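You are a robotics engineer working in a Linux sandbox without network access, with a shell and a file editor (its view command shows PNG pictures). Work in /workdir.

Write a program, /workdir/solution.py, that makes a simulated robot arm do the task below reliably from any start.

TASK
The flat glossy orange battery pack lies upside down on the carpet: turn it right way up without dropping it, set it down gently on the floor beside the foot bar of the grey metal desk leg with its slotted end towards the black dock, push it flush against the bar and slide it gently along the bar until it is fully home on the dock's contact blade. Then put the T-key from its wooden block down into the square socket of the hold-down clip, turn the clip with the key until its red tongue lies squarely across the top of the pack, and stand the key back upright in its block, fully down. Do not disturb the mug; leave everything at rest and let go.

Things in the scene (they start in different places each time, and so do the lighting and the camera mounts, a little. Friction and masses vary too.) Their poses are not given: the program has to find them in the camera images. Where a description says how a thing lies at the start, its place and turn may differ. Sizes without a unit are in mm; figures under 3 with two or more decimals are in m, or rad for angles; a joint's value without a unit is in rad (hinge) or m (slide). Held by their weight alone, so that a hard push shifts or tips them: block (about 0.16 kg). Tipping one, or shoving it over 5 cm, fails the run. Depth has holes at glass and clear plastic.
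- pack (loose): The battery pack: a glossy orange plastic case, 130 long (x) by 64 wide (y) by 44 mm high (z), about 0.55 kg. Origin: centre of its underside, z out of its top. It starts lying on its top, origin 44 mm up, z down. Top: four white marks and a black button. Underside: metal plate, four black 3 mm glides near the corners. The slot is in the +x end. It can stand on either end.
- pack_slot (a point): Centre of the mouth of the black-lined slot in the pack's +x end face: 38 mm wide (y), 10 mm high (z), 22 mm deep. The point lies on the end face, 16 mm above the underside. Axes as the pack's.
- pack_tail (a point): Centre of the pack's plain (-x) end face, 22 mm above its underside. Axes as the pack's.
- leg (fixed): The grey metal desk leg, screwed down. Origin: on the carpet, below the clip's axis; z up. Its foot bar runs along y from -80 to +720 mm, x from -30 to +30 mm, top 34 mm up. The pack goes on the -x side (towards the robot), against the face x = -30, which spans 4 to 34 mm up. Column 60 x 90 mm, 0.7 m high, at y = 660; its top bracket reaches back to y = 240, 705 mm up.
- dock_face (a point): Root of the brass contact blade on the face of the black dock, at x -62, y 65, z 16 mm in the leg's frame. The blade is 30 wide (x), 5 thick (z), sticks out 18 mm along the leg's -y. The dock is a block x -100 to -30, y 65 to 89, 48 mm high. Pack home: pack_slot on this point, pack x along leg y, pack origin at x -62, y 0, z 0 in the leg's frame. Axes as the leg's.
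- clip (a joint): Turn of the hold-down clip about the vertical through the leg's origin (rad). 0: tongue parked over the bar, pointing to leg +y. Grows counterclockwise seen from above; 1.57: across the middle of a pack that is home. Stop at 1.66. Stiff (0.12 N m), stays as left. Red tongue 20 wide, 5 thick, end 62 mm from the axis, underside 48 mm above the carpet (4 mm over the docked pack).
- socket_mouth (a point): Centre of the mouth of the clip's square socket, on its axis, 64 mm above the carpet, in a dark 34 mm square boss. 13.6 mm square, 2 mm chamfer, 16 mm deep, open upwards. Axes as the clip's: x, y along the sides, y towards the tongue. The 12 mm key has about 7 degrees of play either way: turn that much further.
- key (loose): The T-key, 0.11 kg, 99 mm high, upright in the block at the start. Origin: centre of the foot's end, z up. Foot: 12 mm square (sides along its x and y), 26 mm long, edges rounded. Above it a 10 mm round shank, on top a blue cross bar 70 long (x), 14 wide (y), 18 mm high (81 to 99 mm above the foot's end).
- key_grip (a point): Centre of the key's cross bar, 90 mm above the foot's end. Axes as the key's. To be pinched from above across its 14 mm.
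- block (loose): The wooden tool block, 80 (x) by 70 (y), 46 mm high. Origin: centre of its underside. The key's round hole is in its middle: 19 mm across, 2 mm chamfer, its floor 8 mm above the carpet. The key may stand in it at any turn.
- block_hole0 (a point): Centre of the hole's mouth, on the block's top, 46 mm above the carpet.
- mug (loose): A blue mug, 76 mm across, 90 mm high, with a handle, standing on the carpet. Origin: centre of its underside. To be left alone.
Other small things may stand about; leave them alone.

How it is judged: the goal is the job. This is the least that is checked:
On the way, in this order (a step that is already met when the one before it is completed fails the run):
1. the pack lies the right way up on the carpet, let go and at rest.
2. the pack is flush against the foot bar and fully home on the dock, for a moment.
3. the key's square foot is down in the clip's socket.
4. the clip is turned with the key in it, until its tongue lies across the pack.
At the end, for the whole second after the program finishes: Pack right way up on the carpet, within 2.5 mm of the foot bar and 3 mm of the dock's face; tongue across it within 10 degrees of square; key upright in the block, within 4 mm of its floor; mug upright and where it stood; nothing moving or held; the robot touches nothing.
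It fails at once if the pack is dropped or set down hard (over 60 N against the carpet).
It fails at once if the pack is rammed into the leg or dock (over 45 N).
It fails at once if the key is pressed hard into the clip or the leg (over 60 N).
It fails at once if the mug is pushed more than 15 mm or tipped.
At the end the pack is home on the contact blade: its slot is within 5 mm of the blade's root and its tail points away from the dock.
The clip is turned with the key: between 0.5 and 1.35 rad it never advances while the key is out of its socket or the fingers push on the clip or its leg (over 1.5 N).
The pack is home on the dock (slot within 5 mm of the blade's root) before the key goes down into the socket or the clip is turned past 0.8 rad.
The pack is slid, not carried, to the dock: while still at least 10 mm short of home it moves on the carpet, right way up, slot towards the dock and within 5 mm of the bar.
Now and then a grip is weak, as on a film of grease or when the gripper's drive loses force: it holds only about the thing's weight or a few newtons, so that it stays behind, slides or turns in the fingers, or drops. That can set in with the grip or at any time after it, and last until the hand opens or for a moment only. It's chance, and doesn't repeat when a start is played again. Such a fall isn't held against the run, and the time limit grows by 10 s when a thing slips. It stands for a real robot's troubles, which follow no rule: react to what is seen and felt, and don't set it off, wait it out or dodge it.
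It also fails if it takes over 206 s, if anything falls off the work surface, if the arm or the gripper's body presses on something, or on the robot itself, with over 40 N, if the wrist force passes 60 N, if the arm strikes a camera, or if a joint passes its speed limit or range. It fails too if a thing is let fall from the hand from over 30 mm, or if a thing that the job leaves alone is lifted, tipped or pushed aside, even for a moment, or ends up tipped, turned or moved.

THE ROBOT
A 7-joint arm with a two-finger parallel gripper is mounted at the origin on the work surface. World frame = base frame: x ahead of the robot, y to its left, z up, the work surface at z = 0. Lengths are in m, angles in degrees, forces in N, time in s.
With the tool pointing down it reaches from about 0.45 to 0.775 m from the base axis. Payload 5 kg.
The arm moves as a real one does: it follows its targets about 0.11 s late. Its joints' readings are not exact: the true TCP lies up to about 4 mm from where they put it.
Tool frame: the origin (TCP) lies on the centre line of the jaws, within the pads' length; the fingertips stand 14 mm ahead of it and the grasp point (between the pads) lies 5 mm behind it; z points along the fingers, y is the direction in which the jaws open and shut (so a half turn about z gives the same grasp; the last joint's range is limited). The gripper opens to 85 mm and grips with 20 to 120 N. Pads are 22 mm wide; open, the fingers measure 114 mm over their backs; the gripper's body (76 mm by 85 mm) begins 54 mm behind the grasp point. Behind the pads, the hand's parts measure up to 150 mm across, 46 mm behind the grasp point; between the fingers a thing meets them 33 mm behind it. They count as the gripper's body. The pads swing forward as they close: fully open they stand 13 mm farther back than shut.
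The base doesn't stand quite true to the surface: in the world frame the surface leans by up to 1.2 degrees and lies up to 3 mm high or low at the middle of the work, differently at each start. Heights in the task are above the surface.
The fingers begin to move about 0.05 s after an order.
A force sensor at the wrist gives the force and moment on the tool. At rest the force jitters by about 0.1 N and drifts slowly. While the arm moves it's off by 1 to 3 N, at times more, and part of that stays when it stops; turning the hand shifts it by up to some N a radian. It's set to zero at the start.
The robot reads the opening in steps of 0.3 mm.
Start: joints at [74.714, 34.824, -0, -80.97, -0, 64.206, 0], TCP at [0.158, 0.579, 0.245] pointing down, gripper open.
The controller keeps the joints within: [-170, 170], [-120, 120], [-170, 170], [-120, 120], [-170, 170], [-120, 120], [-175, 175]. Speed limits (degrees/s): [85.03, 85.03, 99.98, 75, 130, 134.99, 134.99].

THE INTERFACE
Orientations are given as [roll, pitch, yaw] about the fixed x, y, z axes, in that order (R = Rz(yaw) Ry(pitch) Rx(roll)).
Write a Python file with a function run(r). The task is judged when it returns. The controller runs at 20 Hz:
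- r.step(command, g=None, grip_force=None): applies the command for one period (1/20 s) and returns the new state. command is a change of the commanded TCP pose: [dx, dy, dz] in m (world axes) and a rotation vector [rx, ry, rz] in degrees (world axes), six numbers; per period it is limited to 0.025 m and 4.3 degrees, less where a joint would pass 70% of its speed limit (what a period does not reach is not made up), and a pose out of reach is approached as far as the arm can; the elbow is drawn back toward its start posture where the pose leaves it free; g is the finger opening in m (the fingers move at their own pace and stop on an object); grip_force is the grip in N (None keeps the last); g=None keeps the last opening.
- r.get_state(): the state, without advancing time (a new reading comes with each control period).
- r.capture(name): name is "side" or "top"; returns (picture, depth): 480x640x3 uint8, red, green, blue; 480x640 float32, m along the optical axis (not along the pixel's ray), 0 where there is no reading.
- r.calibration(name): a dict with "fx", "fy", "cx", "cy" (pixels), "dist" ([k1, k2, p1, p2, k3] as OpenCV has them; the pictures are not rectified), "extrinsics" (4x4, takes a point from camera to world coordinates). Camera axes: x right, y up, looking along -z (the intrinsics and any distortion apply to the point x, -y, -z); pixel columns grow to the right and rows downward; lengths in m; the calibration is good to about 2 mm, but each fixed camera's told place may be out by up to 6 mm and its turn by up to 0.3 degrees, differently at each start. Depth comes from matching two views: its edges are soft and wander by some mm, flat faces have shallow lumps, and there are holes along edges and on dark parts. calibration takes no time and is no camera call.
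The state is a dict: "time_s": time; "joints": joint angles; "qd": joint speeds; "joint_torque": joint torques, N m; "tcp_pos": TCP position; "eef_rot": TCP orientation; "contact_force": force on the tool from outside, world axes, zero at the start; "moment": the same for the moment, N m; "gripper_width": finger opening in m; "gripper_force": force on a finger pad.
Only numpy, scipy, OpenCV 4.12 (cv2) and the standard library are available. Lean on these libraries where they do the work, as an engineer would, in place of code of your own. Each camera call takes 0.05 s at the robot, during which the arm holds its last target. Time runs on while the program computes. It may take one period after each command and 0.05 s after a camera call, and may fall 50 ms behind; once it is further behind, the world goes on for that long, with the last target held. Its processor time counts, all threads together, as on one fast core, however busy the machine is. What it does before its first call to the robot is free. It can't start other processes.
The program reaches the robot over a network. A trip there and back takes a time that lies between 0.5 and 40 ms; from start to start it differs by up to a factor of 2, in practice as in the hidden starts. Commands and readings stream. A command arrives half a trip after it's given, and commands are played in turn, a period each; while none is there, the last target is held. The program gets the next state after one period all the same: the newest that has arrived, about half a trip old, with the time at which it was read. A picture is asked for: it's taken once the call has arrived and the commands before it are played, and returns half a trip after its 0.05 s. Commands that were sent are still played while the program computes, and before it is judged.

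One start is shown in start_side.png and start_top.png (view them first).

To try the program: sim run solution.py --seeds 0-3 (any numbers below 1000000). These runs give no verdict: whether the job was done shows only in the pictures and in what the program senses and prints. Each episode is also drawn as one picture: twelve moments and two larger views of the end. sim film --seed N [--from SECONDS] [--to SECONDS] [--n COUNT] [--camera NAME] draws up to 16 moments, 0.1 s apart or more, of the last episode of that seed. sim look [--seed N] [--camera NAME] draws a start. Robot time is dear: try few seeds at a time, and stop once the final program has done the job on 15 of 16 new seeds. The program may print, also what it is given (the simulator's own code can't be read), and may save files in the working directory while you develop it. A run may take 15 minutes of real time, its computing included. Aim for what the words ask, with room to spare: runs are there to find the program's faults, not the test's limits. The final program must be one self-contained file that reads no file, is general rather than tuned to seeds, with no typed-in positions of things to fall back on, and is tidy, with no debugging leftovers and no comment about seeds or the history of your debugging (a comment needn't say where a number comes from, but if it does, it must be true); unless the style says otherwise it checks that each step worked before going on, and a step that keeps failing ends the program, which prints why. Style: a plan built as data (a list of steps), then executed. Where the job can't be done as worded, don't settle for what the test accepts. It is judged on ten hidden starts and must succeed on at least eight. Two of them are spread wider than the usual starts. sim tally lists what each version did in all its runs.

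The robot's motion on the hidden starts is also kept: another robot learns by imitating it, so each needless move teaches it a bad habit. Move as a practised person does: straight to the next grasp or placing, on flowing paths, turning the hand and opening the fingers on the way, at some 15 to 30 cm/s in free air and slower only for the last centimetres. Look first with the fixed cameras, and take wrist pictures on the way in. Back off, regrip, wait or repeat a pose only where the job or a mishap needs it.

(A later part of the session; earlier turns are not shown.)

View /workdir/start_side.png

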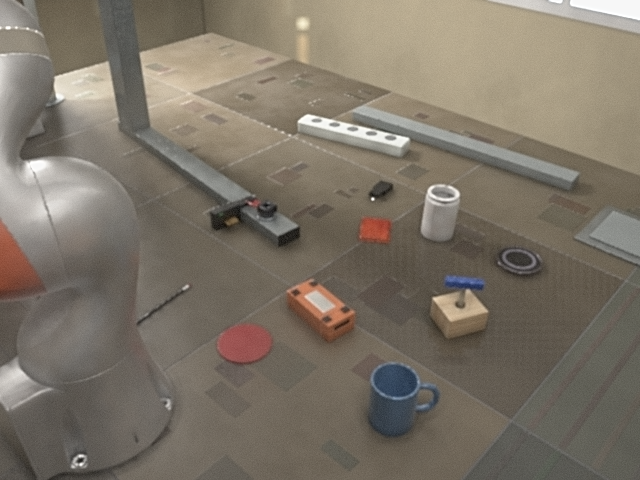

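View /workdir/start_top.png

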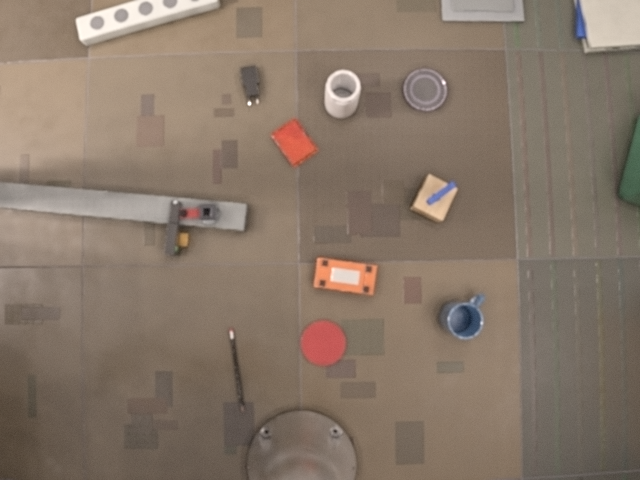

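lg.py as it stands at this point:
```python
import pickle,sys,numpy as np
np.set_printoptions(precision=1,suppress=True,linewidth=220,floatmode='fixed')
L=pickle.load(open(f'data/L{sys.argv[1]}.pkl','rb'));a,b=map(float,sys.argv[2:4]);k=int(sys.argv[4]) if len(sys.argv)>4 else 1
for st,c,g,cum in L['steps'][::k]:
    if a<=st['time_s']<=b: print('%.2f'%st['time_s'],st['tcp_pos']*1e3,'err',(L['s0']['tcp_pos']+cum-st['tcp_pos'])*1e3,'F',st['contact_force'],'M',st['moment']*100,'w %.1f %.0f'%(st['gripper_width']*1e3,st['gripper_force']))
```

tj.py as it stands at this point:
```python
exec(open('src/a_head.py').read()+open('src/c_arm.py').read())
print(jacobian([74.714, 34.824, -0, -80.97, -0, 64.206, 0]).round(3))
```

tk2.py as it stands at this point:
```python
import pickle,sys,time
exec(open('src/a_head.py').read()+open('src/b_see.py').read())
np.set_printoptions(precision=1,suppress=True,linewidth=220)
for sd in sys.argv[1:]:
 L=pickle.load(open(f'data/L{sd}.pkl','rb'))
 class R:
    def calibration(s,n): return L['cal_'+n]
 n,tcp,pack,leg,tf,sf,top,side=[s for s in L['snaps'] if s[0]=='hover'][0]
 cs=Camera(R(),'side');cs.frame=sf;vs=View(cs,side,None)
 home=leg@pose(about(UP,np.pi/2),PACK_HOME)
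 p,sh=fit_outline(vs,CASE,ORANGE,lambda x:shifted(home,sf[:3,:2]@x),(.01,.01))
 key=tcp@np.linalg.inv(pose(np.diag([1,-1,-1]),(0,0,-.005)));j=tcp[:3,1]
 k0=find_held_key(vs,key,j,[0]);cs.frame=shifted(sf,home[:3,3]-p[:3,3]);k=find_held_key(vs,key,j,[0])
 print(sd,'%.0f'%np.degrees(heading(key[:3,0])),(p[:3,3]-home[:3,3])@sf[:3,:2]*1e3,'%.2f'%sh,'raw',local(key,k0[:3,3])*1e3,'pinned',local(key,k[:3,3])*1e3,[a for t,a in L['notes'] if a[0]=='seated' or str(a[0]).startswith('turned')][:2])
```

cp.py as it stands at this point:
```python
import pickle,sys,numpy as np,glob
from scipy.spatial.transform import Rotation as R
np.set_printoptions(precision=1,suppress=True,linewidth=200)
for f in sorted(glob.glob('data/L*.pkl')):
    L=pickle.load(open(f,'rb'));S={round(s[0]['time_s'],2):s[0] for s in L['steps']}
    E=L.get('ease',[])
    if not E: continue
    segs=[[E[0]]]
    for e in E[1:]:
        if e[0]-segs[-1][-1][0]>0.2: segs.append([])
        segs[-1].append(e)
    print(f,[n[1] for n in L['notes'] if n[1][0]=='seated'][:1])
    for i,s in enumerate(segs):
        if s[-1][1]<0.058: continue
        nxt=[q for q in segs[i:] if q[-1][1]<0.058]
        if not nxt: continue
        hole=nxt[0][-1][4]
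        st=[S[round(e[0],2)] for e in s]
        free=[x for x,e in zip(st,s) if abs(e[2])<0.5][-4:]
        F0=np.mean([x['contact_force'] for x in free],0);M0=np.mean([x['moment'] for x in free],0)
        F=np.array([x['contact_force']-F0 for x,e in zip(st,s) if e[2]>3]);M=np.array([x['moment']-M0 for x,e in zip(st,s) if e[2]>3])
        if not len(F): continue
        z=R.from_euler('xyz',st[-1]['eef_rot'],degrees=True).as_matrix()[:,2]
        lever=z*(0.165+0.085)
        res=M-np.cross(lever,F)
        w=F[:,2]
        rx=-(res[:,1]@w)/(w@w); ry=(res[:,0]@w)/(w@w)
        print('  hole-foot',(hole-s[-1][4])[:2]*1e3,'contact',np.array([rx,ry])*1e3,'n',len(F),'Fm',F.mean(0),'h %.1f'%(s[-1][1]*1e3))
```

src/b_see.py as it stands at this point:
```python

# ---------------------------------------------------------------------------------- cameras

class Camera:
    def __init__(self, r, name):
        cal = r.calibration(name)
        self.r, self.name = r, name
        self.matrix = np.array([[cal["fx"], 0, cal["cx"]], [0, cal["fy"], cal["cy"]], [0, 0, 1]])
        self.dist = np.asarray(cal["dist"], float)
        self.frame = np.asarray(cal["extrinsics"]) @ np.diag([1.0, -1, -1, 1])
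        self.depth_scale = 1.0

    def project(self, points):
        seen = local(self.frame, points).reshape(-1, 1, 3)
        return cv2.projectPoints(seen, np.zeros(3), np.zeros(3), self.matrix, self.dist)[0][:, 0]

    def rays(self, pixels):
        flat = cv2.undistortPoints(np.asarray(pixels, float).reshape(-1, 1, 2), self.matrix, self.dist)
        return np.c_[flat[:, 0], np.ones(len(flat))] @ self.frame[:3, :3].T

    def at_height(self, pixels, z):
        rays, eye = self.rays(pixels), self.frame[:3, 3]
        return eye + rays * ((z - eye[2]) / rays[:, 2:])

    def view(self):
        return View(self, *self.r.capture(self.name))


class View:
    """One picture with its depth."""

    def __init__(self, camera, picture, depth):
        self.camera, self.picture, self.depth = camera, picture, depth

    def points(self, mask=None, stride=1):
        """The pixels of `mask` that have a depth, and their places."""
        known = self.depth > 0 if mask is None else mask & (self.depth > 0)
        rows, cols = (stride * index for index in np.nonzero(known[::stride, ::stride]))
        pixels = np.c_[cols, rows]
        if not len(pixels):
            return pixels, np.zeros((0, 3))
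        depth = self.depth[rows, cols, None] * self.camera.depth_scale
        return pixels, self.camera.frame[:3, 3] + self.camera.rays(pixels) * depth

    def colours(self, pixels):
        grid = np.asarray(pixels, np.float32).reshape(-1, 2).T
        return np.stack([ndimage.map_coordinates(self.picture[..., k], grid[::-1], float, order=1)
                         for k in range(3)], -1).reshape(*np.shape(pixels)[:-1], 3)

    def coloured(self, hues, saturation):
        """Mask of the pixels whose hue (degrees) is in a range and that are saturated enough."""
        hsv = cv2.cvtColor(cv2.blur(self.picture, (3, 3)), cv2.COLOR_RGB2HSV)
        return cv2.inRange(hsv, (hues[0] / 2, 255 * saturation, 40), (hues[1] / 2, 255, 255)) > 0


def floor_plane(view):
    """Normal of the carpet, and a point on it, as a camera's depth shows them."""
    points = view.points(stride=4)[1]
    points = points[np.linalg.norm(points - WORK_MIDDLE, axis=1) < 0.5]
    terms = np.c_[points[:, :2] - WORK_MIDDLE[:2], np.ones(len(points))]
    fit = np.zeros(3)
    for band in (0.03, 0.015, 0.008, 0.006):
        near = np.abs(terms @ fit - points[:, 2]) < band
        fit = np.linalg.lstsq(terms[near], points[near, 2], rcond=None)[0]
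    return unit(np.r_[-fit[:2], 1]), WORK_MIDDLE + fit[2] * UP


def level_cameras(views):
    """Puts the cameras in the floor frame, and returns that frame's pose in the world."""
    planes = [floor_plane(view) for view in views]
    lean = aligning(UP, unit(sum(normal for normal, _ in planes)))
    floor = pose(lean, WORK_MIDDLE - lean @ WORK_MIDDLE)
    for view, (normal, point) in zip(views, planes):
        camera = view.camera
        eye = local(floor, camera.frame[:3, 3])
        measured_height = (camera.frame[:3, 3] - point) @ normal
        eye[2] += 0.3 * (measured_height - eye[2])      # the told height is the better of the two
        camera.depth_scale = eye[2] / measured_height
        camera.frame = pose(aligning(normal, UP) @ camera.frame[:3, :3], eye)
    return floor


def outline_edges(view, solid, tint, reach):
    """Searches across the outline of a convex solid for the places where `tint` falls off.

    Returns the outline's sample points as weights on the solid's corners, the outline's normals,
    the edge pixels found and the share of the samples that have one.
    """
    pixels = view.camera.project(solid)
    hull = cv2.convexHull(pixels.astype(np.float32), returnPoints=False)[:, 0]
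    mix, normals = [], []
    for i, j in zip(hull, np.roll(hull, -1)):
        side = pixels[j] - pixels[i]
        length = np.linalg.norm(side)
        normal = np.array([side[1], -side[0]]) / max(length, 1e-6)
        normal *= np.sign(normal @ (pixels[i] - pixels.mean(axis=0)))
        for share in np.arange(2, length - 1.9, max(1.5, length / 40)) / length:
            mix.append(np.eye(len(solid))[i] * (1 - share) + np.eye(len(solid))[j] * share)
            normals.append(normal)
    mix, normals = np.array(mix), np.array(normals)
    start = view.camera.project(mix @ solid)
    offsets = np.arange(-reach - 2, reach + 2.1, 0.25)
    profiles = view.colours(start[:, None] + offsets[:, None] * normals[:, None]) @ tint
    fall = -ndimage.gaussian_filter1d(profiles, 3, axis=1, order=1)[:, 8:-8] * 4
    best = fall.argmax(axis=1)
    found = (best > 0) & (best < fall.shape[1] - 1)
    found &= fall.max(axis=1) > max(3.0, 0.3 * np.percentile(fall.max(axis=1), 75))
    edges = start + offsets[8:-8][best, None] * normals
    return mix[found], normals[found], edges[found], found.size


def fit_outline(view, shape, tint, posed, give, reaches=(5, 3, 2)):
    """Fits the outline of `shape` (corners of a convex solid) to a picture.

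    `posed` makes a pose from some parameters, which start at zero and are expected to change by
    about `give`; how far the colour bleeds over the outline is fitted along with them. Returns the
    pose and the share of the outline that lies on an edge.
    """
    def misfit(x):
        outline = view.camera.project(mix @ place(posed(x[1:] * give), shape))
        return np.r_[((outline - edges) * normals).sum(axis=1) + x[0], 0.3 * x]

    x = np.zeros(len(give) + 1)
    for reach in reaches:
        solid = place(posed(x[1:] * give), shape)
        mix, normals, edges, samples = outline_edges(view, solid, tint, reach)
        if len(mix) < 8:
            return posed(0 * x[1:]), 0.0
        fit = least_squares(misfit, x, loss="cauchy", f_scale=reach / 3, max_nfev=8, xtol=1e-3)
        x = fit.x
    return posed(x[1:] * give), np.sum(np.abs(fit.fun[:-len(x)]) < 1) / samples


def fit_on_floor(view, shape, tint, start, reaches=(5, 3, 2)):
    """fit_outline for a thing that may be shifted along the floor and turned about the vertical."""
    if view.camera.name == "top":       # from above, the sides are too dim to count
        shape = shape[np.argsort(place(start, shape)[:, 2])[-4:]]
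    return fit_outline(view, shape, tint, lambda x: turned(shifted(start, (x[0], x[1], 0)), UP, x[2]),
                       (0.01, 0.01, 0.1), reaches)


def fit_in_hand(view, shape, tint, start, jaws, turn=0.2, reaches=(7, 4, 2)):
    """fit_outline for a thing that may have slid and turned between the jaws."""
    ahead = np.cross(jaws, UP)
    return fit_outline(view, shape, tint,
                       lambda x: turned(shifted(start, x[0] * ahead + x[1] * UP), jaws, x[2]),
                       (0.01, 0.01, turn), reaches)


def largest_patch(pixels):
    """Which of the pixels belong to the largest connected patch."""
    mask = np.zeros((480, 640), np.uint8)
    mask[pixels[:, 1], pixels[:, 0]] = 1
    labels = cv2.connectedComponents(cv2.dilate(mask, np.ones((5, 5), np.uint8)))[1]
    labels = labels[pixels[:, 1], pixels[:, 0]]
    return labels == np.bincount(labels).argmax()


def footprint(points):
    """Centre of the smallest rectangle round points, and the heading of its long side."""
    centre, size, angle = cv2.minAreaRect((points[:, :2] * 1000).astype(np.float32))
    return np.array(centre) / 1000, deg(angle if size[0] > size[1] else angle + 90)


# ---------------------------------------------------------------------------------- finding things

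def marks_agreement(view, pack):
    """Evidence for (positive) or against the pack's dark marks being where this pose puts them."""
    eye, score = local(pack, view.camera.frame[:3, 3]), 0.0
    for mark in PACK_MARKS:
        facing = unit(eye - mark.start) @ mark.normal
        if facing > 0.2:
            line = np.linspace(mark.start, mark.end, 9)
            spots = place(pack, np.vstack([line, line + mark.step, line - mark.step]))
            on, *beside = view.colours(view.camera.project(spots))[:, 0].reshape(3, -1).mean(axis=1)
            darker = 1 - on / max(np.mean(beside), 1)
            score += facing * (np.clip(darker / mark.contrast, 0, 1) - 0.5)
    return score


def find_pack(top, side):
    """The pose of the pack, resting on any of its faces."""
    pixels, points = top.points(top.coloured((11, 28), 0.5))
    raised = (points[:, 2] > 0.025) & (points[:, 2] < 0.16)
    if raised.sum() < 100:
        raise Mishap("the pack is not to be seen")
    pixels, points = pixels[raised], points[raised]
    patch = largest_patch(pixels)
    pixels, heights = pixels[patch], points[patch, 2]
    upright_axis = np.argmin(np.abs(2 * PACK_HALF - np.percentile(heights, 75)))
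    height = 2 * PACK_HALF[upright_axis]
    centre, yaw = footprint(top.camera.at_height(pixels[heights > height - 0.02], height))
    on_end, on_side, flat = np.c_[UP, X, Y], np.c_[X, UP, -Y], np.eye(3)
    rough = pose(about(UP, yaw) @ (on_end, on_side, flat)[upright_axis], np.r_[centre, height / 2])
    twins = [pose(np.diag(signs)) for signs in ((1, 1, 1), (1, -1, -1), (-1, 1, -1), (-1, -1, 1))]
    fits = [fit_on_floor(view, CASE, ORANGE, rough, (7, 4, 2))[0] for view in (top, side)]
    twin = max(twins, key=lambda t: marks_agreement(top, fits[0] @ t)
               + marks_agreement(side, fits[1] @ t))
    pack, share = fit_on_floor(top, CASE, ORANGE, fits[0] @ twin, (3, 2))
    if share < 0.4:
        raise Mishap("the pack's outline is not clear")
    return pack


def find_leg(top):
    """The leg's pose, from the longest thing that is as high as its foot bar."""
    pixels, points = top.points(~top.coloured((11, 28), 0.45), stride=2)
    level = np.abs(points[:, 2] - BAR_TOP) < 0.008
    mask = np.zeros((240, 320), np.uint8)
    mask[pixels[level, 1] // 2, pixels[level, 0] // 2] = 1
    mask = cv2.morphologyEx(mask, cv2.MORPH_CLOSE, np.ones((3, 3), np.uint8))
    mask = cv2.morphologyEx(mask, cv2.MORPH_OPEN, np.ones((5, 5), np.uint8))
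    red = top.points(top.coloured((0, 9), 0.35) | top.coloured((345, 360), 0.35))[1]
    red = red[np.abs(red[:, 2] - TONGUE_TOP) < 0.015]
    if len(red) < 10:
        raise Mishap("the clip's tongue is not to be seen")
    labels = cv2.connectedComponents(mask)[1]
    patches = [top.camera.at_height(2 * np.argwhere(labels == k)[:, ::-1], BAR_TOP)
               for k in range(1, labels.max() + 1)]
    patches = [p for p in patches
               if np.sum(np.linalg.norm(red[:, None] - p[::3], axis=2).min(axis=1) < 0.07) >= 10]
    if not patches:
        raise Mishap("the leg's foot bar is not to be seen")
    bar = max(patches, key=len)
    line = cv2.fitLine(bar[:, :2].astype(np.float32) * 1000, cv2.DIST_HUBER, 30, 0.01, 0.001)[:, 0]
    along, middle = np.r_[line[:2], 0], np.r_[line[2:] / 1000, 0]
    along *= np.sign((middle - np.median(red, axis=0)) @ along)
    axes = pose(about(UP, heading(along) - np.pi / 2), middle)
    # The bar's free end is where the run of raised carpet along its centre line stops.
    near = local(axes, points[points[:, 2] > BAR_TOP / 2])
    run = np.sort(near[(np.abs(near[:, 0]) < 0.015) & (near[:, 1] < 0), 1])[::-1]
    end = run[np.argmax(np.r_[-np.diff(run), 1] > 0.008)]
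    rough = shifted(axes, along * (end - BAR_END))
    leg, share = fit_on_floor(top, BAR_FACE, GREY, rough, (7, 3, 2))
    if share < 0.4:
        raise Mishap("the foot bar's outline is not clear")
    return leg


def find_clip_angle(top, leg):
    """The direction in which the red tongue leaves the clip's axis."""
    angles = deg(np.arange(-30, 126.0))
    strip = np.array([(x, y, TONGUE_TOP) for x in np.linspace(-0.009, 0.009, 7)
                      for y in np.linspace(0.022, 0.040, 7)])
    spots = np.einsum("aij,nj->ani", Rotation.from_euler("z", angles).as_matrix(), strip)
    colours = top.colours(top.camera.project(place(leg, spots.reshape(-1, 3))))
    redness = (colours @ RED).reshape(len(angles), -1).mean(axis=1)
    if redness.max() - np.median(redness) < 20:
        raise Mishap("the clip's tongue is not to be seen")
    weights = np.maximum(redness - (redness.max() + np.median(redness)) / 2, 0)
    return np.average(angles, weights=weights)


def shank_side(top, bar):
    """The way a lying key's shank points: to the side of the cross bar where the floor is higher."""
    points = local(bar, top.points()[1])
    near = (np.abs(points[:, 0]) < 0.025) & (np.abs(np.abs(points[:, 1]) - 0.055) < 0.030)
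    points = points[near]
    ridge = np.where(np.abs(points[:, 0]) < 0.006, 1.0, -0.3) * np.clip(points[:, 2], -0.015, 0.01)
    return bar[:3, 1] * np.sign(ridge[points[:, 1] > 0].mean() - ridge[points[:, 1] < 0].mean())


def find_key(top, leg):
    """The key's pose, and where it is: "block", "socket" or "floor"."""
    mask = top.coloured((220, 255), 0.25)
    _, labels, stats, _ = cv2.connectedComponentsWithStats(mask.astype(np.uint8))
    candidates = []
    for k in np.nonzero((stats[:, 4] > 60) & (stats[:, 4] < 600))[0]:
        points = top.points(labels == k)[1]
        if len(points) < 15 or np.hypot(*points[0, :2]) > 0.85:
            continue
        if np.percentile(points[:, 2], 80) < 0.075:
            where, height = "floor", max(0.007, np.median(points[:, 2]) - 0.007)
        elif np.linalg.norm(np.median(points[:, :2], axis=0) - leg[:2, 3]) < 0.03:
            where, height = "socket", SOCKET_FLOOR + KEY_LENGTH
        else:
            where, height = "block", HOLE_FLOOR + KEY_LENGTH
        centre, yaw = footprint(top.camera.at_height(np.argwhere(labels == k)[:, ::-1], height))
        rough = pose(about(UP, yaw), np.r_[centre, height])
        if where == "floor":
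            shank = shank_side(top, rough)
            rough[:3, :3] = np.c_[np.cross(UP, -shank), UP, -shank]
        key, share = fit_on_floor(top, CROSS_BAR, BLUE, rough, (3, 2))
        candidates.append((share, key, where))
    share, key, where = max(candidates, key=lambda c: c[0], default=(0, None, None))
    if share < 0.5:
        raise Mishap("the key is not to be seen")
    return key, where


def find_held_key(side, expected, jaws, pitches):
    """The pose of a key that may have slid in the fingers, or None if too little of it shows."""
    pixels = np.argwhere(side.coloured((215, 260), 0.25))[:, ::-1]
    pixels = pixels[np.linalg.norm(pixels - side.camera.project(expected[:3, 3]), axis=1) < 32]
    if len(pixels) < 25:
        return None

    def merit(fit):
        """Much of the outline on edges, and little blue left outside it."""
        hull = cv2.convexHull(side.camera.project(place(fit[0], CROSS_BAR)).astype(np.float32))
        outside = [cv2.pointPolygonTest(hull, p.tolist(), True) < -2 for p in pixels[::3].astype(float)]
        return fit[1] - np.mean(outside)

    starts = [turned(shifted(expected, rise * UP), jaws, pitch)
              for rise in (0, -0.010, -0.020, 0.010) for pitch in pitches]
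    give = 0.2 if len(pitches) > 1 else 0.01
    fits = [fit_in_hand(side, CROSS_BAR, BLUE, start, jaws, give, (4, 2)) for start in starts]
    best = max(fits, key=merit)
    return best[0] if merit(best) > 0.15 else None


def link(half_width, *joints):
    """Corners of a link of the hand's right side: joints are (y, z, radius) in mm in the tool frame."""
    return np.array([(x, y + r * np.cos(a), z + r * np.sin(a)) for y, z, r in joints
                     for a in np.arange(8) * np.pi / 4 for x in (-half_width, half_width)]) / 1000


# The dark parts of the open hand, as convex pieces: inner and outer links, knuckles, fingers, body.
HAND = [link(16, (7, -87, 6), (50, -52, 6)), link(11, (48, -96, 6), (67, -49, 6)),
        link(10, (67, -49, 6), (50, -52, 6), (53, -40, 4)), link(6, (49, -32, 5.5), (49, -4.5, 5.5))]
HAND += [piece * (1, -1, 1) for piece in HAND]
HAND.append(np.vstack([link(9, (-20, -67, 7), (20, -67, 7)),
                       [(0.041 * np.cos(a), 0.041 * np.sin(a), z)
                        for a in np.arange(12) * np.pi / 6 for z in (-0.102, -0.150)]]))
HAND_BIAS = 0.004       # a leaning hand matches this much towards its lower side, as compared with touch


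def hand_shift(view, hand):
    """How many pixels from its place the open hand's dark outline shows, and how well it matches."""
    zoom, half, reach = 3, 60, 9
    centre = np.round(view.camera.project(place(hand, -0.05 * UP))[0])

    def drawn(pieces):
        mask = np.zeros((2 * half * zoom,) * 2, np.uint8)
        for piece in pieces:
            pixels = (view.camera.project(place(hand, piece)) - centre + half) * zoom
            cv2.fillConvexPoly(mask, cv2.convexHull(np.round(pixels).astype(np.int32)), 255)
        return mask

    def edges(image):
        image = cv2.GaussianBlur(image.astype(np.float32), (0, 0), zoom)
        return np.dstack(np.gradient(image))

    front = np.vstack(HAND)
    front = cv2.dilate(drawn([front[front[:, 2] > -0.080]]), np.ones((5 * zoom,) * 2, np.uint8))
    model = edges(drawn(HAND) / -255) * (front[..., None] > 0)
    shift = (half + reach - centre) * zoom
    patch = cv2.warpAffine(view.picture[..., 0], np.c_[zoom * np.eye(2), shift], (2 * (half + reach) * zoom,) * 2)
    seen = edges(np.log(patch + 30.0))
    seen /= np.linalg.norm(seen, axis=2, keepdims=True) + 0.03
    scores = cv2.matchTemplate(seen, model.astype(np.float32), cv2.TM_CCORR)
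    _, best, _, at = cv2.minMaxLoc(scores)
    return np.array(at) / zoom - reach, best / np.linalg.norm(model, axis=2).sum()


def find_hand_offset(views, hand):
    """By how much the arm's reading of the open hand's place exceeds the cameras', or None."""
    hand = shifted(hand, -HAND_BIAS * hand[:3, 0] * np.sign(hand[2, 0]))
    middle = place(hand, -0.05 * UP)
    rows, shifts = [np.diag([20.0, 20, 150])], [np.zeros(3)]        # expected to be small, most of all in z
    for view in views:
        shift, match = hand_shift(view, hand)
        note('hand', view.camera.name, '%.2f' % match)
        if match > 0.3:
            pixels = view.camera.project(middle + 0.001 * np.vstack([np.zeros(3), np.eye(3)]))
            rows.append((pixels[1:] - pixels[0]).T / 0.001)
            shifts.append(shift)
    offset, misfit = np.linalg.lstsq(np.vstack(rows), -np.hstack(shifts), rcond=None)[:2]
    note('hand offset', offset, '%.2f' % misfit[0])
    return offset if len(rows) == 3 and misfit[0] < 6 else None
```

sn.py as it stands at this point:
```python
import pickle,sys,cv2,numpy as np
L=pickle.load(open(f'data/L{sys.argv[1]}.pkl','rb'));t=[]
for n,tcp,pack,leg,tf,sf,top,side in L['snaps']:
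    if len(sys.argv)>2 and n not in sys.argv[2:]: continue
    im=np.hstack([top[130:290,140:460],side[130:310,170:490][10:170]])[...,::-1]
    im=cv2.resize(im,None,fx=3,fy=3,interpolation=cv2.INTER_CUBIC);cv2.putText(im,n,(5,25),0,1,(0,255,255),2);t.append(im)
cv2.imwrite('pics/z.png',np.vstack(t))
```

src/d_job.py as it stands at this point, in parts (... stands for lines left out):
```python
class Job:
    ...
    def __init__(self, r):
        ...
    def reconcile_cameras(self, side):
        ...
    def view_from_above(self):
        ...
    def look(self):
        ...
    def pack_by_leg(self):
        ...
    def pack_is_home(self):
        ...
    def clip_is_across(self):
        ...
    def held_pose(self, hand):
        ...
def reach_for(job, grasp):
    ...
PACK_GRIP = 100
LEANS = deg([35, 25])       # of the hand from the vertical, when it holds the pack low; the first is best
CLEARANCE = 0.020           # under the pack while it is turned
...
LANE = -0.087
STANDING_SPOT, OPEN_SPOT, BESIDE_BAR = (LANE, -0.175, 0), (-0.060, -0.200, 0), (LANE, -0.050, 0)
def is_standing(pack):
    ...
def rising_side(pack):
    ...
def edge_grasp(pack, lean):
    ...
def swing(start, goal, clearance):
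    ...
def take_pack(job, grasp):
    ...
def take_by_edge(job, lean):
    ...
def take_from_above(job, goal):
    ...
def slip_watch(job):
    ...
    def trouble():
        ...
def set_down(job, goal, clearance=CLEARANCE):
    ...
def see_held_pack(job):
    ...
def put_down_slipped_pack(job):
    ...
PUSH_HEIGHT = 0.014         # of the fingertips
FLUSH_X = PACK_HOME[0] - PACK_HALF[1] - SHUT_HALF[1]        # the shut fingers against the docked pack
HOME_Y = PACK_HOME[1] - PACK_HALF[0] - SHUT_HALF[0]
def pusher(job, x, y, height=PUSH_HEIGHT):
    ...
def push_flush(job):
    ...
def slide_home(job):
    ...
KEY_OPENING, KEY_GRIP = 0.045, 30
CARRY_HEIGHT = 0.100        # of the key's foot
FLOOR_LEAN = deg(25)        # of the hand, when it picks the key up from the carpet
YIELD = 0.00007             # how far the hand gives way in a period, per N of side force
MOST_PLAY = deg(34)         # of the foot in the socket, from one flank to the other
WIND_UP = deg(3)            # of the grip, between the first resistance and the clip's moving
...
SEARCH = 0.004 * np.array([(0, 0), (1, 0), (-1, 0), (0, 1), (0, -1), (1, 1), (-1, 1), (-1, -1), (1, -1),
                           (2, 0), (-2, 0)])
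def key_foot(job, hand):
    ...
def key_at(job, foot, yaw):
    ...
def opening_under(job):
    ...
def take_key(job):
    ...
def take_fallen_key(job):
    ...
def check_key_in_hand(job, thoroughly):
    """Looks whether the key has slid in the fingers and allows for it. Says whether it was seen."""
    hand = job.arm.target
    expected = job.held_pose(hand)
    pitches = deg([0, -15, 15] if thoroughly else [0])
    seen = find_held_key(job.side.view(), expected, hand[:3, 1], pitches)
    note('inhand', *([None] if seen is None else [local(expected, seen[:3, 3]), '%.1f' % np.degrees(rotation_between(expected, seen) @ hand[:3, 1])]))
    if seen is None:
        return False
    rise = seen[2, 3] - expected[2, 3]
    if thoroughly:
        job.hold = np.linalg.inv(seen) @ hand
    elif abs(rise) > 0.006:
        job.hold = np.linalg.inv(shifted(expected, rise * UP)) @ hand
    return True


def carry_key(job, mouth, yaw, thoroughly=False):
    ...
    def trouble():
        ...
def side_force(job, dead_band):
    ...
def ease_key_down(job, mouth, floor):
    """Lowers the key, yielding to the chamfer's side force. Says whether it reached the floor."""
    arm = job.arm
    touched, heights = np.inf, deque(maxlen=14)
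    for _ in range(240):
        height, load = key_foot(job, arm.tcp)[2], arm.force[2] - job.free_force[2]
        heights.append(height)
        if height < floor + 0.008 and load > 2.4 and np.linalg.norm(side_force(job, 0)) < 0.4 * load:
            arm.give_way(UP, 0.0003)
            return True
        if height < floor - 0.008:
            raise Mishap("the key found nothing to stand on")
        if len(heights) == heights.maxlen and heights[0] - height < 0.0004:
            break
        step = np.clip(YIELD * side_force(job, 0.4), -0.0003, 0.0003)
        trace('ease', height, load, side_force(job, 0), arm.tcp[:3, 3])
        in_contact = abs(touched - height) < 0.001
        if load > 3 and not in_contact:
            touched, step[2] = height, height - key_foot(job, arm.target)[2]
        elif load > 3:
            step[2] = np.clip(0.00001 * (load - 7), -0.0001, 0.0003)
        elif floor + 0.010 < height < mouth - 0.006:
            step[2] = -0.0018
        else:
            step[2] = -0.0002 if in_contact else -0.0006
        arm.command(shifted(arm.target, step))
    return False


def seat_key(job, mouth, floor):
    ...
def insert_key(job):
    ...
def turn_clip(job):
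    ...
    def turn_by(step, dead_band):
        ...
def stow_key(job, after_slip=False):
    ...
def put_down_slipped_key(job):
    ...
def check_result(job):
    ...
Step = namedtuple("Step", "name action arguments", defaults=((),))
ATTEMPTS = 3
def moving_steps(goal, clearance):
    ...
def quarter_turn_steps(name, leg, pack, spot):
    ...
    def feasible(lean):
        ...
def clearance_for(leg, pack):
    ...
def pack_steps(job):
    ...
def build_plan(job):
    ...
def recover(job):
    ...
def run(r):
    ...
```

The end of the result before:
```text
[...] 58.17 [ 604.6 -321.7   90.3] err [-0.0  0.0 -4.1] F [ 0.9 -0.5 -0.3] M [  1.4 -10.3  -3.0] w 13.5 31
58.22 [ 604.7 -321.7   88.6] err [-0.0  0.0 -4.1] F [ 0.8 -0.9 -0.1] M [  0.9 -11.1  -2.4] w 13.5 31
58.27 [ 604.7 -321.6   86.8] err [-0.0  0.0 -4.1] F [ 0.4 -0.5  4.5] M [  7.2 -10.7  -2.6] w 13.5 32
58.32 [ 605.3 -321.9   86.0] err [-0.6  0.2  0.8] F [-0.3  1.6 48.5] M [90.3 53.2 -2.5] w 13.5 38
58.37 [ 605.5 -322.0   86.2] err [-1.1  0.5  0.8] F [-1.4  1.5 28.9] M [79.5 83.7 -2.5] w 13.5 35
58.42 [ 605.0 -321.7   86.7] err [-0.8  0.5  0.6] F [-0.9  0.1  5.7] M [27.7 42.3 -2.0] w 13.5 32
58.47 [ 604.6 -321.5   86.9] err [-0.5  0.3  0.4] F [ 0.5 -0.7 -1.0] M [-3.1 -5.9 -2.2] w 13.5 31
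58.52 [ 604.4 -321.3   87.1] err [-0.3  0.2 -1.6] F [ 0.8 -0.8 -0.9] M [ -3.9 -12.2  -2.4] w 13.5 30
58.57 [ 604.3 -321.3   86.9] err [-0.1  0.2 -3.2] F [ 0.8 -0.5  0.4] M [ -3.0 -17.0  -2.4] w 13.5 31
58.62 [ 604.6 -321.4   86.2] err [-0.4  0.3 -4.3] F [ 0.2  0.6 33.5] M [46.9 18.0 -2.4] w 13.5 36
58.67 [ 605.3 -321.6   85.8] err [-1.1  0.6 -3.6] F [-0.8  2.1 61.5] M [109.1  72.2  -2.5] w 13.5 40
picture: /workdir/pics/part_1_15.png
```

```bash
cd /workdir && cat > fo.py <<'E'
import pickle,sys,numpy as np,glob
sys.path.insert(0,'.')
exec(open('src/a_head.py').read()+open('src/b_see.py').read())
note=lambda *a:None
np.set_printoptions(precision=1,suppress=True,linewidth=200)
for f in sorted(glob.glob('data/L*.pkl')):
    L=pickle.load(open(f,'rb'));S={round(s[0]['time_s'],2):s[0] for s in L['steps']}
    T=L.get('turn',[])
    if not T or not L['snaps']: continue
    a=S[round(T[1][0],2)];b=S[round(T[-1][0],2)]
    Ra,Rb=[Rotation.from_euler('xyz',s['eef_rot'],degrees=True).as_matrix() for s in (a,b)]
    # correct for the residual side force (about 1 N/mm)
    pa=a['tcp_pos'][:2]+T[1][-1][:2]*0.0008;pb=b['tcp_pos'][:2]+T[-1][-1][:2]*0.0008
    d=np.linalg.solve((Ra-Rb)[:2,:2],pb-pa)
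    g=[s[0] for s in L['steps'] if 0.012<s[0]['gripper_width']<0.016 and s[0]['gripper_force']>15][0]
    Rg=Rotation.from_euler('xyz',g['eef_rot'],degrees=True).as_matrix()
    N={n[1][0] if isinstance(n[1][0],str) else '':n[1][1:] for n in L['notes']}
    sn=L['snaps'][0]
    print(f,'foot in tool',d*1e3,'keyyaw %.0f'%g['eef_rot'][2],'world along',Rg[:2,0]*d[0]*1e3,'at',g['tcp_pos'][:2]*1e3,'hand',N.get('hand offset',[0])[0],'flush',N['flush'],'home',N.get('home'))
print(sn[4],sn[5])
E
python3 fo.py
```

```text
data/L0.pkl foot in tool [-2.8  0.1] keyyaw -28 world along [-2.5  1.3] at [ 620.5 -280.7] hand 0 flush [np.float64(4.2)] home [np.float64(0.4)]
data/L10.pkl foot in tool [-0.9  0.7] keyyaw 6 world along [-0.9 -0.1] at [ 604.3 -322.6] hand [-0.3 -5.1  0.9] flush [np.float64(0.3)] home [np.float64(-0.1)]
data/L11.pkl foot in tool [-1.1  2.1] keyyaw -21 world along [-1.1  0.4] at [ 584.8 -272.1] hand [ 2.6 -1.2 -2. ] flush [np.float64(2.4)] home [np.float64(0.9)]
data/L12.pkl foot in tool [-0.9  0.4] keyyaw -19 world along [-0.9  0.3] at [ 592.8 -316.4] hand [ 1.4 -7.1  2.5] flush [np.float64(-0.6)] home [np.float64(-0.2)]
data/L13.pkl foot in tool [-3.2  0.9] keyyaw -4 world along [-3.2  0.2] at [ 581.8 -274.3] hand [ 1.2 -3.9 -0.5] flush [np.float64(-0.3)] home [np.float64(0.2)]
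data/L14.pkl foot in tool [-2.8  0.1] keyyaw -23 world along [-2.5  1.1] at [ 612.  -296.7] hand [ 1.7 -5.   1.8] flush [np.float64(2.2)] home [np.float64(-0.3)]
data/L144.pkl foot in tool [-4.5 -0.4] keyyaw 20 world along [-4.2 -1.6] at [ 594.8 -326.9] hand [ 1.7 -4.1  4.2] flush [np.float64(0.3)] home [np.float64(3.9)]
data/L15.pkl foot in tool [-3.8 -0.2] keyyaw 19 world along [-3.6 -1.2] at [ 608.2 -320.6] hand [ 1.9 -1.2 -1.8] flush [np.float64(3.0)] home [np.float64(0.1)]
data/L2.pkl foot in tool [ 2.2 -0.2] keyyaw -53 world along [ 1.4 -1.8] at [ 609.  -290.7] hand [-4.6 -9.7  1.4] flush [np.float64(-1.7)] home [np.float64(3.3)]
data/L3.pkl foot in tool [-3.2  0.9] keyyaw -19 world along [-3.  1.] at [ 580.  -306.3] hand [ 0.6 -2.8  2.2] flush [np.float64(0.6)] home [np.float64(3.8)]
data/L4.pkl foot in tool [-0.9  0.3] keyyaw -21 world along [-0.8  0.3] at [ 610.  -308.8] hand [ 2.7 -5.9  6.2] flush [np.float64(1.3)] home [np.float64(3.5)]
data/L5.pkl foot in tool [-1.  0.] keyyaw -48 world along [-0.7  0.8] at [ 578.4 -311. ] hand [-0.8 -6.1  1.3] flush [np.float64(1.3)] home [np.float64(2.8)]
data/La0.pkl foot in tool [-2.8  0.1] keyyaw -28 world along [-2.5  1.3] at [ 620.5 -280.7] hand 0 flush [np.float64(4.2)] home [np.float64(0.4)]
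data/La1.pkl foot in tool [-4.7  0.9] keyyaw -2 world along [-4.7  0.2] at [ 596.6 -306.2] hand 0 flush [np.float64(6.8)] home [np.float64(0.4)]
[[-0.  -1.   0.1  0.4]
 [-1.   0.  -0.  -0. ]
 [ 0.  -0.1 -1.   1.2]
 [ 0.   0.   0.   1. ]] [[ 0.7 -0.4  0.6 -0.2]
 [-0.8 -0.4  0.5 -0.7]
 [-0.  -0.8 -0.6  0.8]
 [ 0.   0.   0.   1. ]]
```

```bash
cd /workdir && cat > hk.py <<'E'
import pickle,sys,numpy as np,glob
note=lambda *a:None
exec(open('src/a_head.py').read()+open('src/b_see.py').read())
np.set_printoptions(precision=1,suppress=True,linewidth=200)
class Rr:
    def __init__(s,L): s.L=L
    def calibration(s,n): return s.L['cal_'+n]
tiles=[]
for f in sorted(glob.glob('data/L[0-9]*.pkl')):
    L=pickle.load(open(f,'rb'))
    for name,tcp,pack,leg,tf,sf,tp,sp in L['snaps']:
        if name!='hover': continue
        cam=Camera(Rr(L),'side');cam.frame=sf;v=View(cam,sp,None)
        exp=pose(np.c_[tcp[:3,0],-tcp[:3,1],-tcp[:3,2]],place(tcp,-0.005*UP))
        seen=find_held_key(v,exp,tcp[:3,1],deg([0]))
        txt='%s %s'%(f[6:-4],None if seen is None else local(exp,seen[:3,3])[::2]*1e3);print(txt)
        c=cam.project(exp[:3,3])[0].round().astype(int);z=5
        t=cv2.resize(sp[c[1]-25:c[1]+45,c[0]-28:c[0]+28],None,fx=z,fy=z,interpolation=cv2.INTER_CUBIC)[...,::-1].copy()
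        for P,col in((exp,(0,255,0)),(seen,(0,0,255))):
            if P is not None: cv2.polylines(t,[cv2.convexHull(((cam.project(place(P,CROSS_BAR))-c+(28.5,25.5))*z).astype(np.int32))],True,col,1)
        cv2.putText(t,txt,(2,14),0,.5,(0,255,255));tiles.append(t)
while len(tiles)%7: tiles.append(0*tiles[0])
cv2.imwrite('pics/z.png',np.vstack([np.hstack(tiles[i:i+7]) for i in range(0,len(tiles),7)]))
E
python3 hk.py
```

View /workdir/pics/z.png

```text
0 [-7.5 -0.3]
0 [-0.1 -2.4]
10 [-3.5  3.3]
10 [-2.3 -0.4]
11 None
11 [-2.1  3.2]
12 [-8.8 -3.1]
12 [-1.3  0.4]
13 [-6.3 -2. ]
13 [ 0.  -0.2]
14 None
14 [-2.3  0.6]
144 [-7.1  3.6]
144 [ 0.8 -2.5]
15 [-2.8 -0.7]
15 [-20.1  11.3]
2 [-6.9  0.2]
2 [ 0.8 -0.9]
3 [-2.5  0.2]
3 [-1.4 -8.8]
4 [-3.7  0.1]
4 [ 0.3 -1.3]
5 [-3.1  1.2]
5 [ 0.6 -0.5]
```

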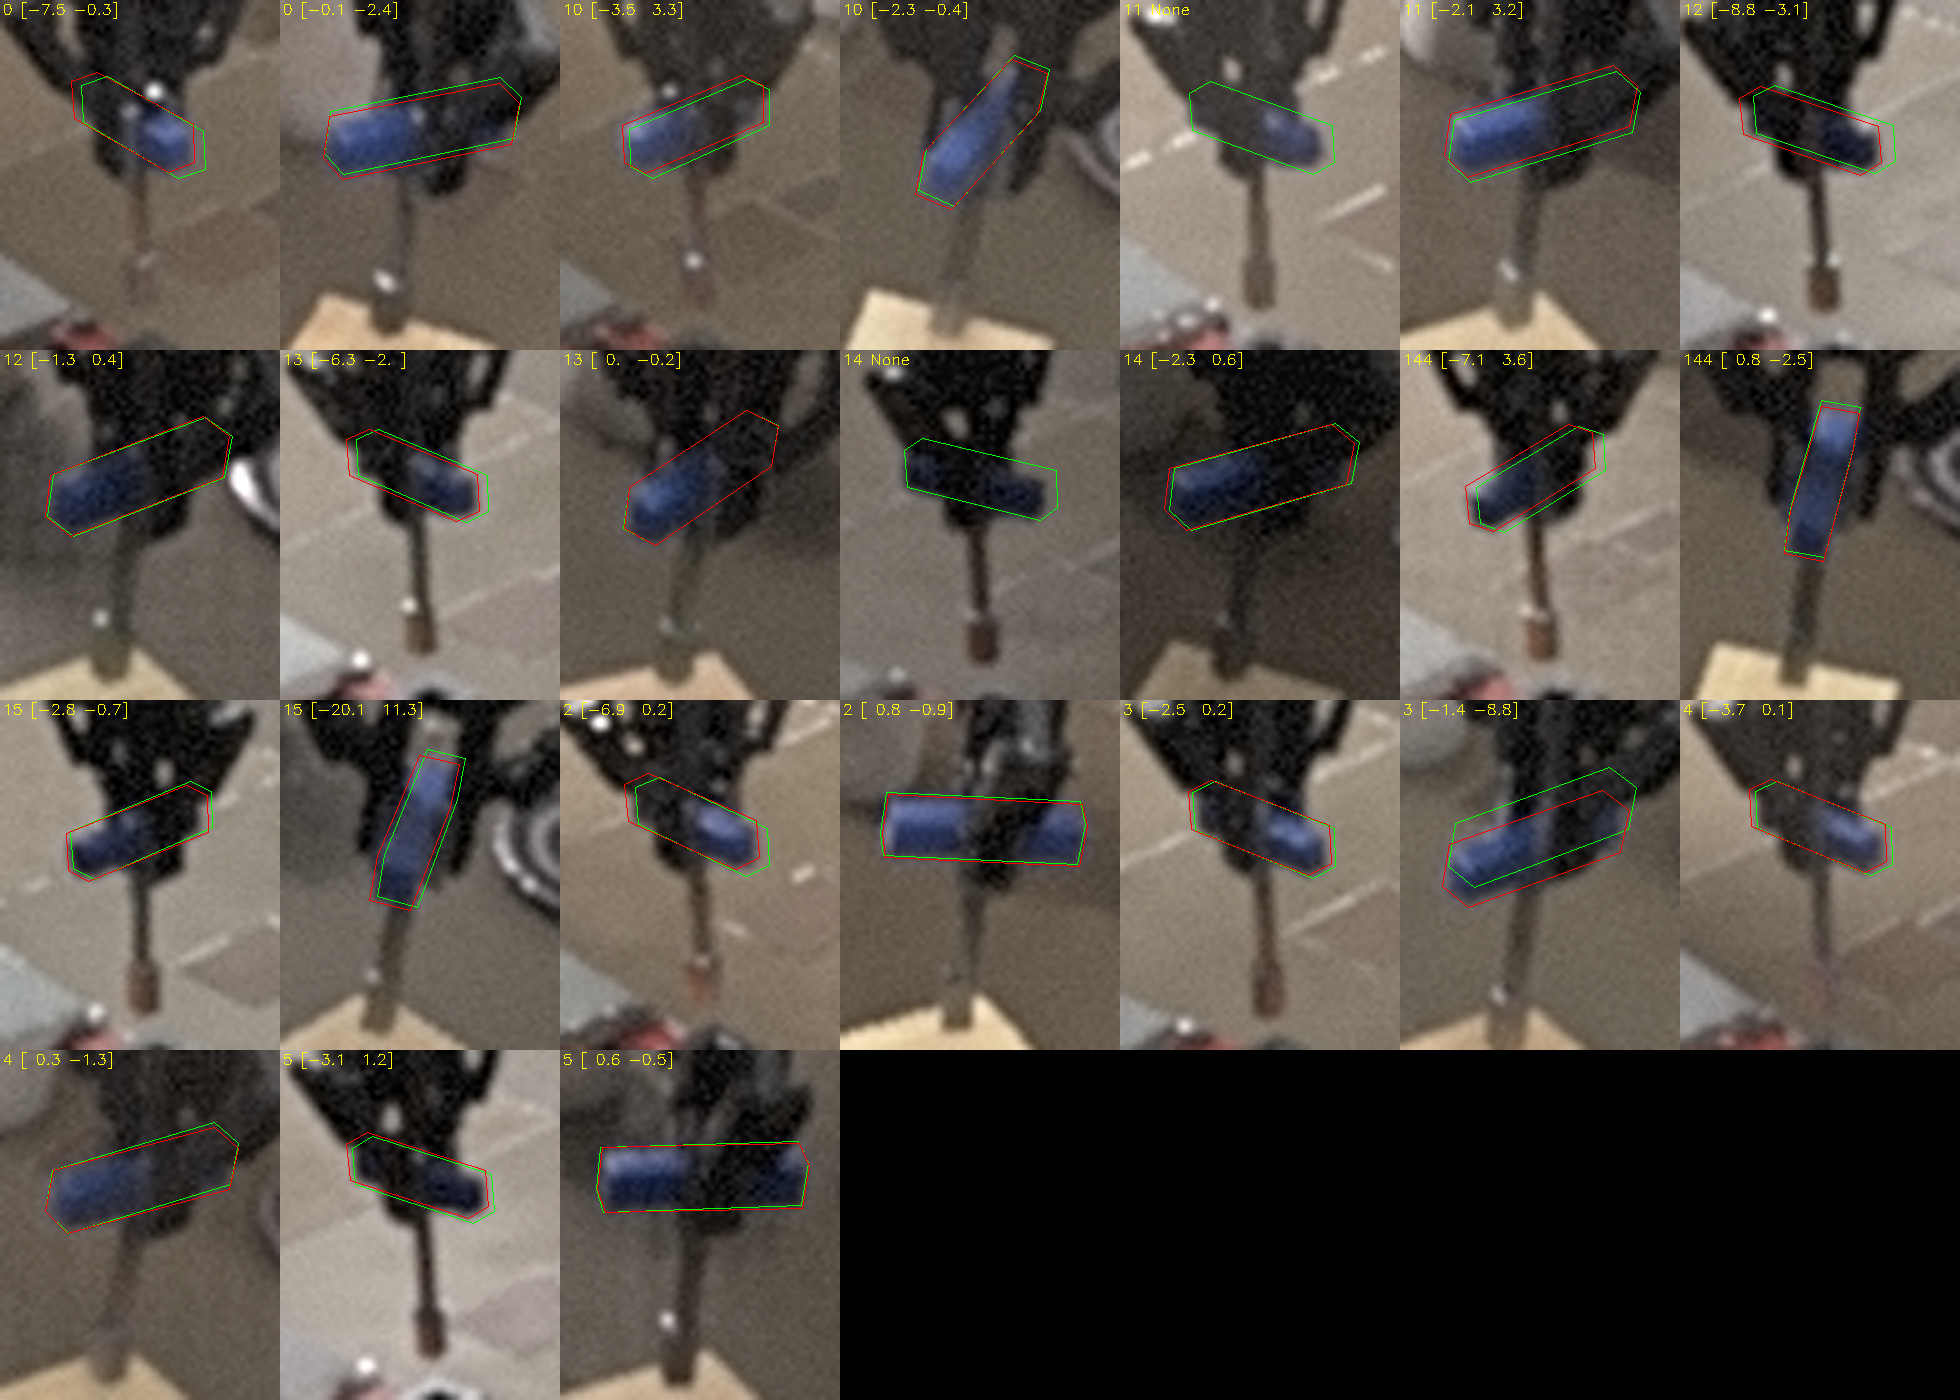

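```bash
cd /workdir && python3 - <<'E'
p='src/b_see.py';s=open(p).read()
s=s.replace('''def find_held_key(side, expected, jaws, pitches):
    """The pose of a key that may have slid in the fingers, or None if too little of it shows."""
''','''def find_held_key(side, expected, pitches):
    """The pose of a key that may have slid in the fingers, or None if too little of it shows.

    Only what the camera can tell is fitted: the key's height, and its shift and turn across the view.
    """
    view = unit((expected[:3, 3] - side.camera.frame[:3, 3]) * (1, 1, 0))
''')
s=s.replace("if len(pixels) < 25:","if len(pixels) < 12:")
s=s.replace("turned(shifted(expected, rise * UP), jaws, pitch)","turned(shifted(expected, rise * UP), view, pitch)")
s=s.replace("fit_in_hand(side, CROSS_BAR, BLUE, start, jaws, give, (4, 2))","fit_in_hand(side, CROSS_BAR, BLUE, start, view, give, (4, 2))")
s=s.replace('''        raise Mishap("the key is not to be seen")
    return key, where''','''        raise Mishap("the key is not to be seen")
    return shifted(key, -KEY_BIAS * X * (where == "block")), where''')
s=s.replace('''def find_key(top, leg):''','''KEY_BIAS = 0.002        # the key in its block shows this much further from the base than the hand finds it


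def find_key(top, leg):''')
open(p,'w').write(s)
p='src/d_job.py';s=open(p).read()
s=s.replace("find_held_key(job.side.view(), expected, hand[:3, 1], pitches)","find_held_key(job.side.view(), expected, pitches)")
s=s.replace("if height < floor + 0.008 and load > 2.4","if height < (mouth + floor) / 2 and load > 2.4")
s=s.replace('''        elif floor + 0.010 < height < mouth - 0.006:
            step[2] = -0.0018
        else:
            step[2] = -0.0002 if in_contact else -0.0006
''','''        elif in_contact:
            step[2] = -0.0002
        else:
            step[2] = -0.0010 if floor + 0.008 < height < mouth - 0.006 else -0.0006
''')
open(p,'w').write(s)
E
sed -i 's/exp,tcp\[:3,1\],deg/exp,deg/' hk.py; python3 hk.py | tr '\n' ';'; python3 lg.py 15 7 11 2
```

```text
0 [-2.5  2.8];0 [-0.1 -2.4];10 [-2.   2.1];10 [-0.3 -2.5];11 [-2.8  1.8];11 [-1.2  2.2];12 [-4.5 -0.2];12 [-0.6 -0.2];13 [-2.8  0.2];13 [ 0.2 -1. ];14 [-2.6 -2.6];14 [-1.4 -0.4];144 [-3.2  0.8];144 [ 0.  -1.9];15 [-1.6 -1.4];15 [-0.2 -2.9];2 [-3.1  3.6];2 [ 0.8 -0.7];3 [-1.2  1. ];3 [-0.7 -9.3];4 [-1.8  1.5];4 [ 0.1 -1.1];5 [-1.7  2.2];5 [ 0.5 -0.3];7.06 [484.4  48.4 124.7] err [-1.5  7.1  1.7] F [-1.2  0.2 -4.6] M [-127.8   19.0    0.3] w 62.9 110
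7.16 [482.6  54.6 125.2] err [-1.5  6.8 -0.1] F [ 0.2 -0.8 -6.0] M [-150.5   20.2    0.1] w 62.9 110
7.26 [481.0  60.3 124.3] err [-1.2  5.3 -1.9] F [-0.1 -0.6 -5.6] M [-170.5   22.7    1.5] w 62.9 110
7.36 [479.8  64.5 122.0] err [-0.6  2.8 -3.1] F [ 0.1 -0.7 -6.1] M [-185.6   25.6    1.9] w 62.9 110
7.46 [479.2  66.5 118.9] err [-0.1  1.0 -3.2] F [-0.2 -0.4 -6.1] M [-194.6   27.2    2.1] w 62.9 110
7.56 [479.1  67.2 115.8] err [ 0.0  0.4 -2.2] F [-0.5 -0.3 -5.9] M [-199.3   27.5    1.1] w 62.9 110
7.66 [479.2  67.4 113.7] err [-0.0  0.2 -1.3] F [-0.3 -0.2 -5.6] M [-193.9   32.4    4.8] w 62.9 111
7.76 [479.2  67.4 112.3] err [-0.0  0.2 -1.0] F [-0.2 -0.3 -5.4] M [-190.6   24.5   -0.2] w 62.9 110
7.86 [479.1  67.5 111.3] err [ 0.0  0.2 -0.9] F [ 0.2 -0.6 -5.3] M [-194.7   24.6   -0.5] w 62.9 105
7.96 [479.2  67.7 110.6] err [-0.0 -0.0  0.5] F [-1.0 -2.3  8.5] M [10.1  1.2  7.8] w 63.1 81
8.06 [479.2  67.6 110.8] err [-0.0  0.0  0.3] F [-0.4  0.0 -1.0] M [-117.9   13.9    3.1] w 63.1 81
8.16 [479.2  67.6 111.0] err [-0.0  0.1  0.1] F [-0.2  0.1 -3.1] M [-146.9   16.5    1.8] w 63.1 81
8.57 [479.1  67.5 111.0] err [0.0 0.1 0.6] F [-0.1  0.2 -3.8] M [-154.1   16.4    0.0] w 63.1 81
8.68 [479.1  67.5 111.4] err [-0.0 -0.1  2.4] F [-0.3  0.1 -5.6] M [-187.4   23.8    0.7] w 63.1 80
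8.78 [479.1  67.2 113.4] err [-0.1 -1.0  4.0] F [-0.1 -0.3 -5.9] M [-201.3   25.2   -0.7] w 62.6 114
8.88 [479.0  66.4 116.7] err [-0.3 -2.8  2.4] F [-0.3  0.3 -4.5] M [-192.8   26.1    0.5] w 62.6 114
8.97 [478.7  63.9 118.6] err [-0.4 -2.9 -0.1] F [-0.4  0.1 -4.5] M [-198.7   25.5    0.6] w 62.6 114
9.07 [478.4  61.3 118.0] err [-0.2 -1.2 -0.8] F [ 0.1 -1.0 -6.1] M [-215.7   27.9   -0.0] w 62.6 114
9.18 [478.2  59.9 116.8] err [-0.0  0.1 -0.7] F [-0.1 -0.8 -6.0] M [-221.5   29.0   -0.3] w 62.6 115
9.28 [478.2  59.8 115.9] err [-0.0  0.2 -0.8] F [-0.1 -0.4 -5.5] M [-218.6   28.9    1.0] w 62.6 115
9.38 [478.2  59.8 115.0] err [-0.0  0.2 -0.8] F [-0.3 -0.2 -5.5] M [-218.1   28.6    0.0] w 62.6 115
9.47 [478.2  59.8 114.0] err [-0.0  0.2 -0.8] F [-0.2 -0.4 -5.5] M [-218.2   29.2    0.1] w 62.6 115
9.57 [478.2  59.9 113.0] err [-0.0  0.2 -0.8] F [-0.4 -0.5 -5.5] M [-218.8   28.9    0.3] w 62.6 115
9.68 [478.2  59.8 112.0] err [-0.0  0.2 -0.8] F [-0.4 -0.3 -5.6] M [-218.3   28.5    0.5] w 62.6 115
9.78 [478.2  60.0 111.2] err [-0.0  0.1 -1.0] F [-0.1 -1.3  3.9] M [-70.5  -7.6  -4.7] w 62.6 115
9.88 [478.2  60.2 111.1] err [-0.0 -0.1  0.3] F [-0.5 -2.7  8.0] M [-31.6  -8.1  -2.0] w 62.6 116
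9.97 [478.2  60.1 111.3] err [-0.0  0.0  0.1] F [-0.2 -0.3  0.9] M [-100.1   13.6    0.5] w 72.9 0
10.07 [478.2  60.0 111.4] err [-0.0  0.0  0.0] F [-0.2 -0.5  1.0] M [-100.2   13.6    0.1] w 78.6 0
10.18 [478.2  60.0 111.4] err [-0.1 -0.1  0.1] F [-0.2 -0.4  0.8] M [-100.9   14.0   -0.4] w 78.6 0
10.28 [478.1  59.8 111.6] err [-0.3 -2.8  1.2] F [-0.2 -0.1  0.8] M [-100.5   13.7    0.2] w 78.6 0
10.38 [477.8  57.0 112.9] err [-1.1 -8.8  4.0] F [-0.1  1.0  0.5] M [-100.3   13.4    0.2] w 78.6 0
10.47 [476.7  49.1 116.6] err [ -1.6 -13.3   8.0] F [-0.0  0.5  0.7] M [-101.8   14.0   -0.2] w 78.6 0
10.57 [475.4  37.7 124.0] err [ -1.3 -10.8  15.6] F [-0.3 -0.4  0.2] M [-107.3   14.5    0.2] w 78.6 0
10.68 [474.2  28.5 138.1] err [-1.1 -3.7 24.0] F [-0.3 -1.7 -1.3] M [-110.7   15.4    0.6] w 78.6 0
10.78 [473.3  25.6 158.8] err [-3.7  6.9 23.0] F [ 0.5 -2.4  0.7] M [-105.0   13.0   -3.1] w 78.6 0
10.88 [470.2  32.0 178.3] err [-8.6 18.9 13.4] F [ 1.4 -3.1  1.6] M [-97.2  10.8  -5.2] w 85.0 0
10.97 [463.0  48.9 189.9] err [-12.0  26.7   5.9] F [-0.7 -1.5  0.5] M [-94.8  11.1  -3.0] w 85.0 0
```

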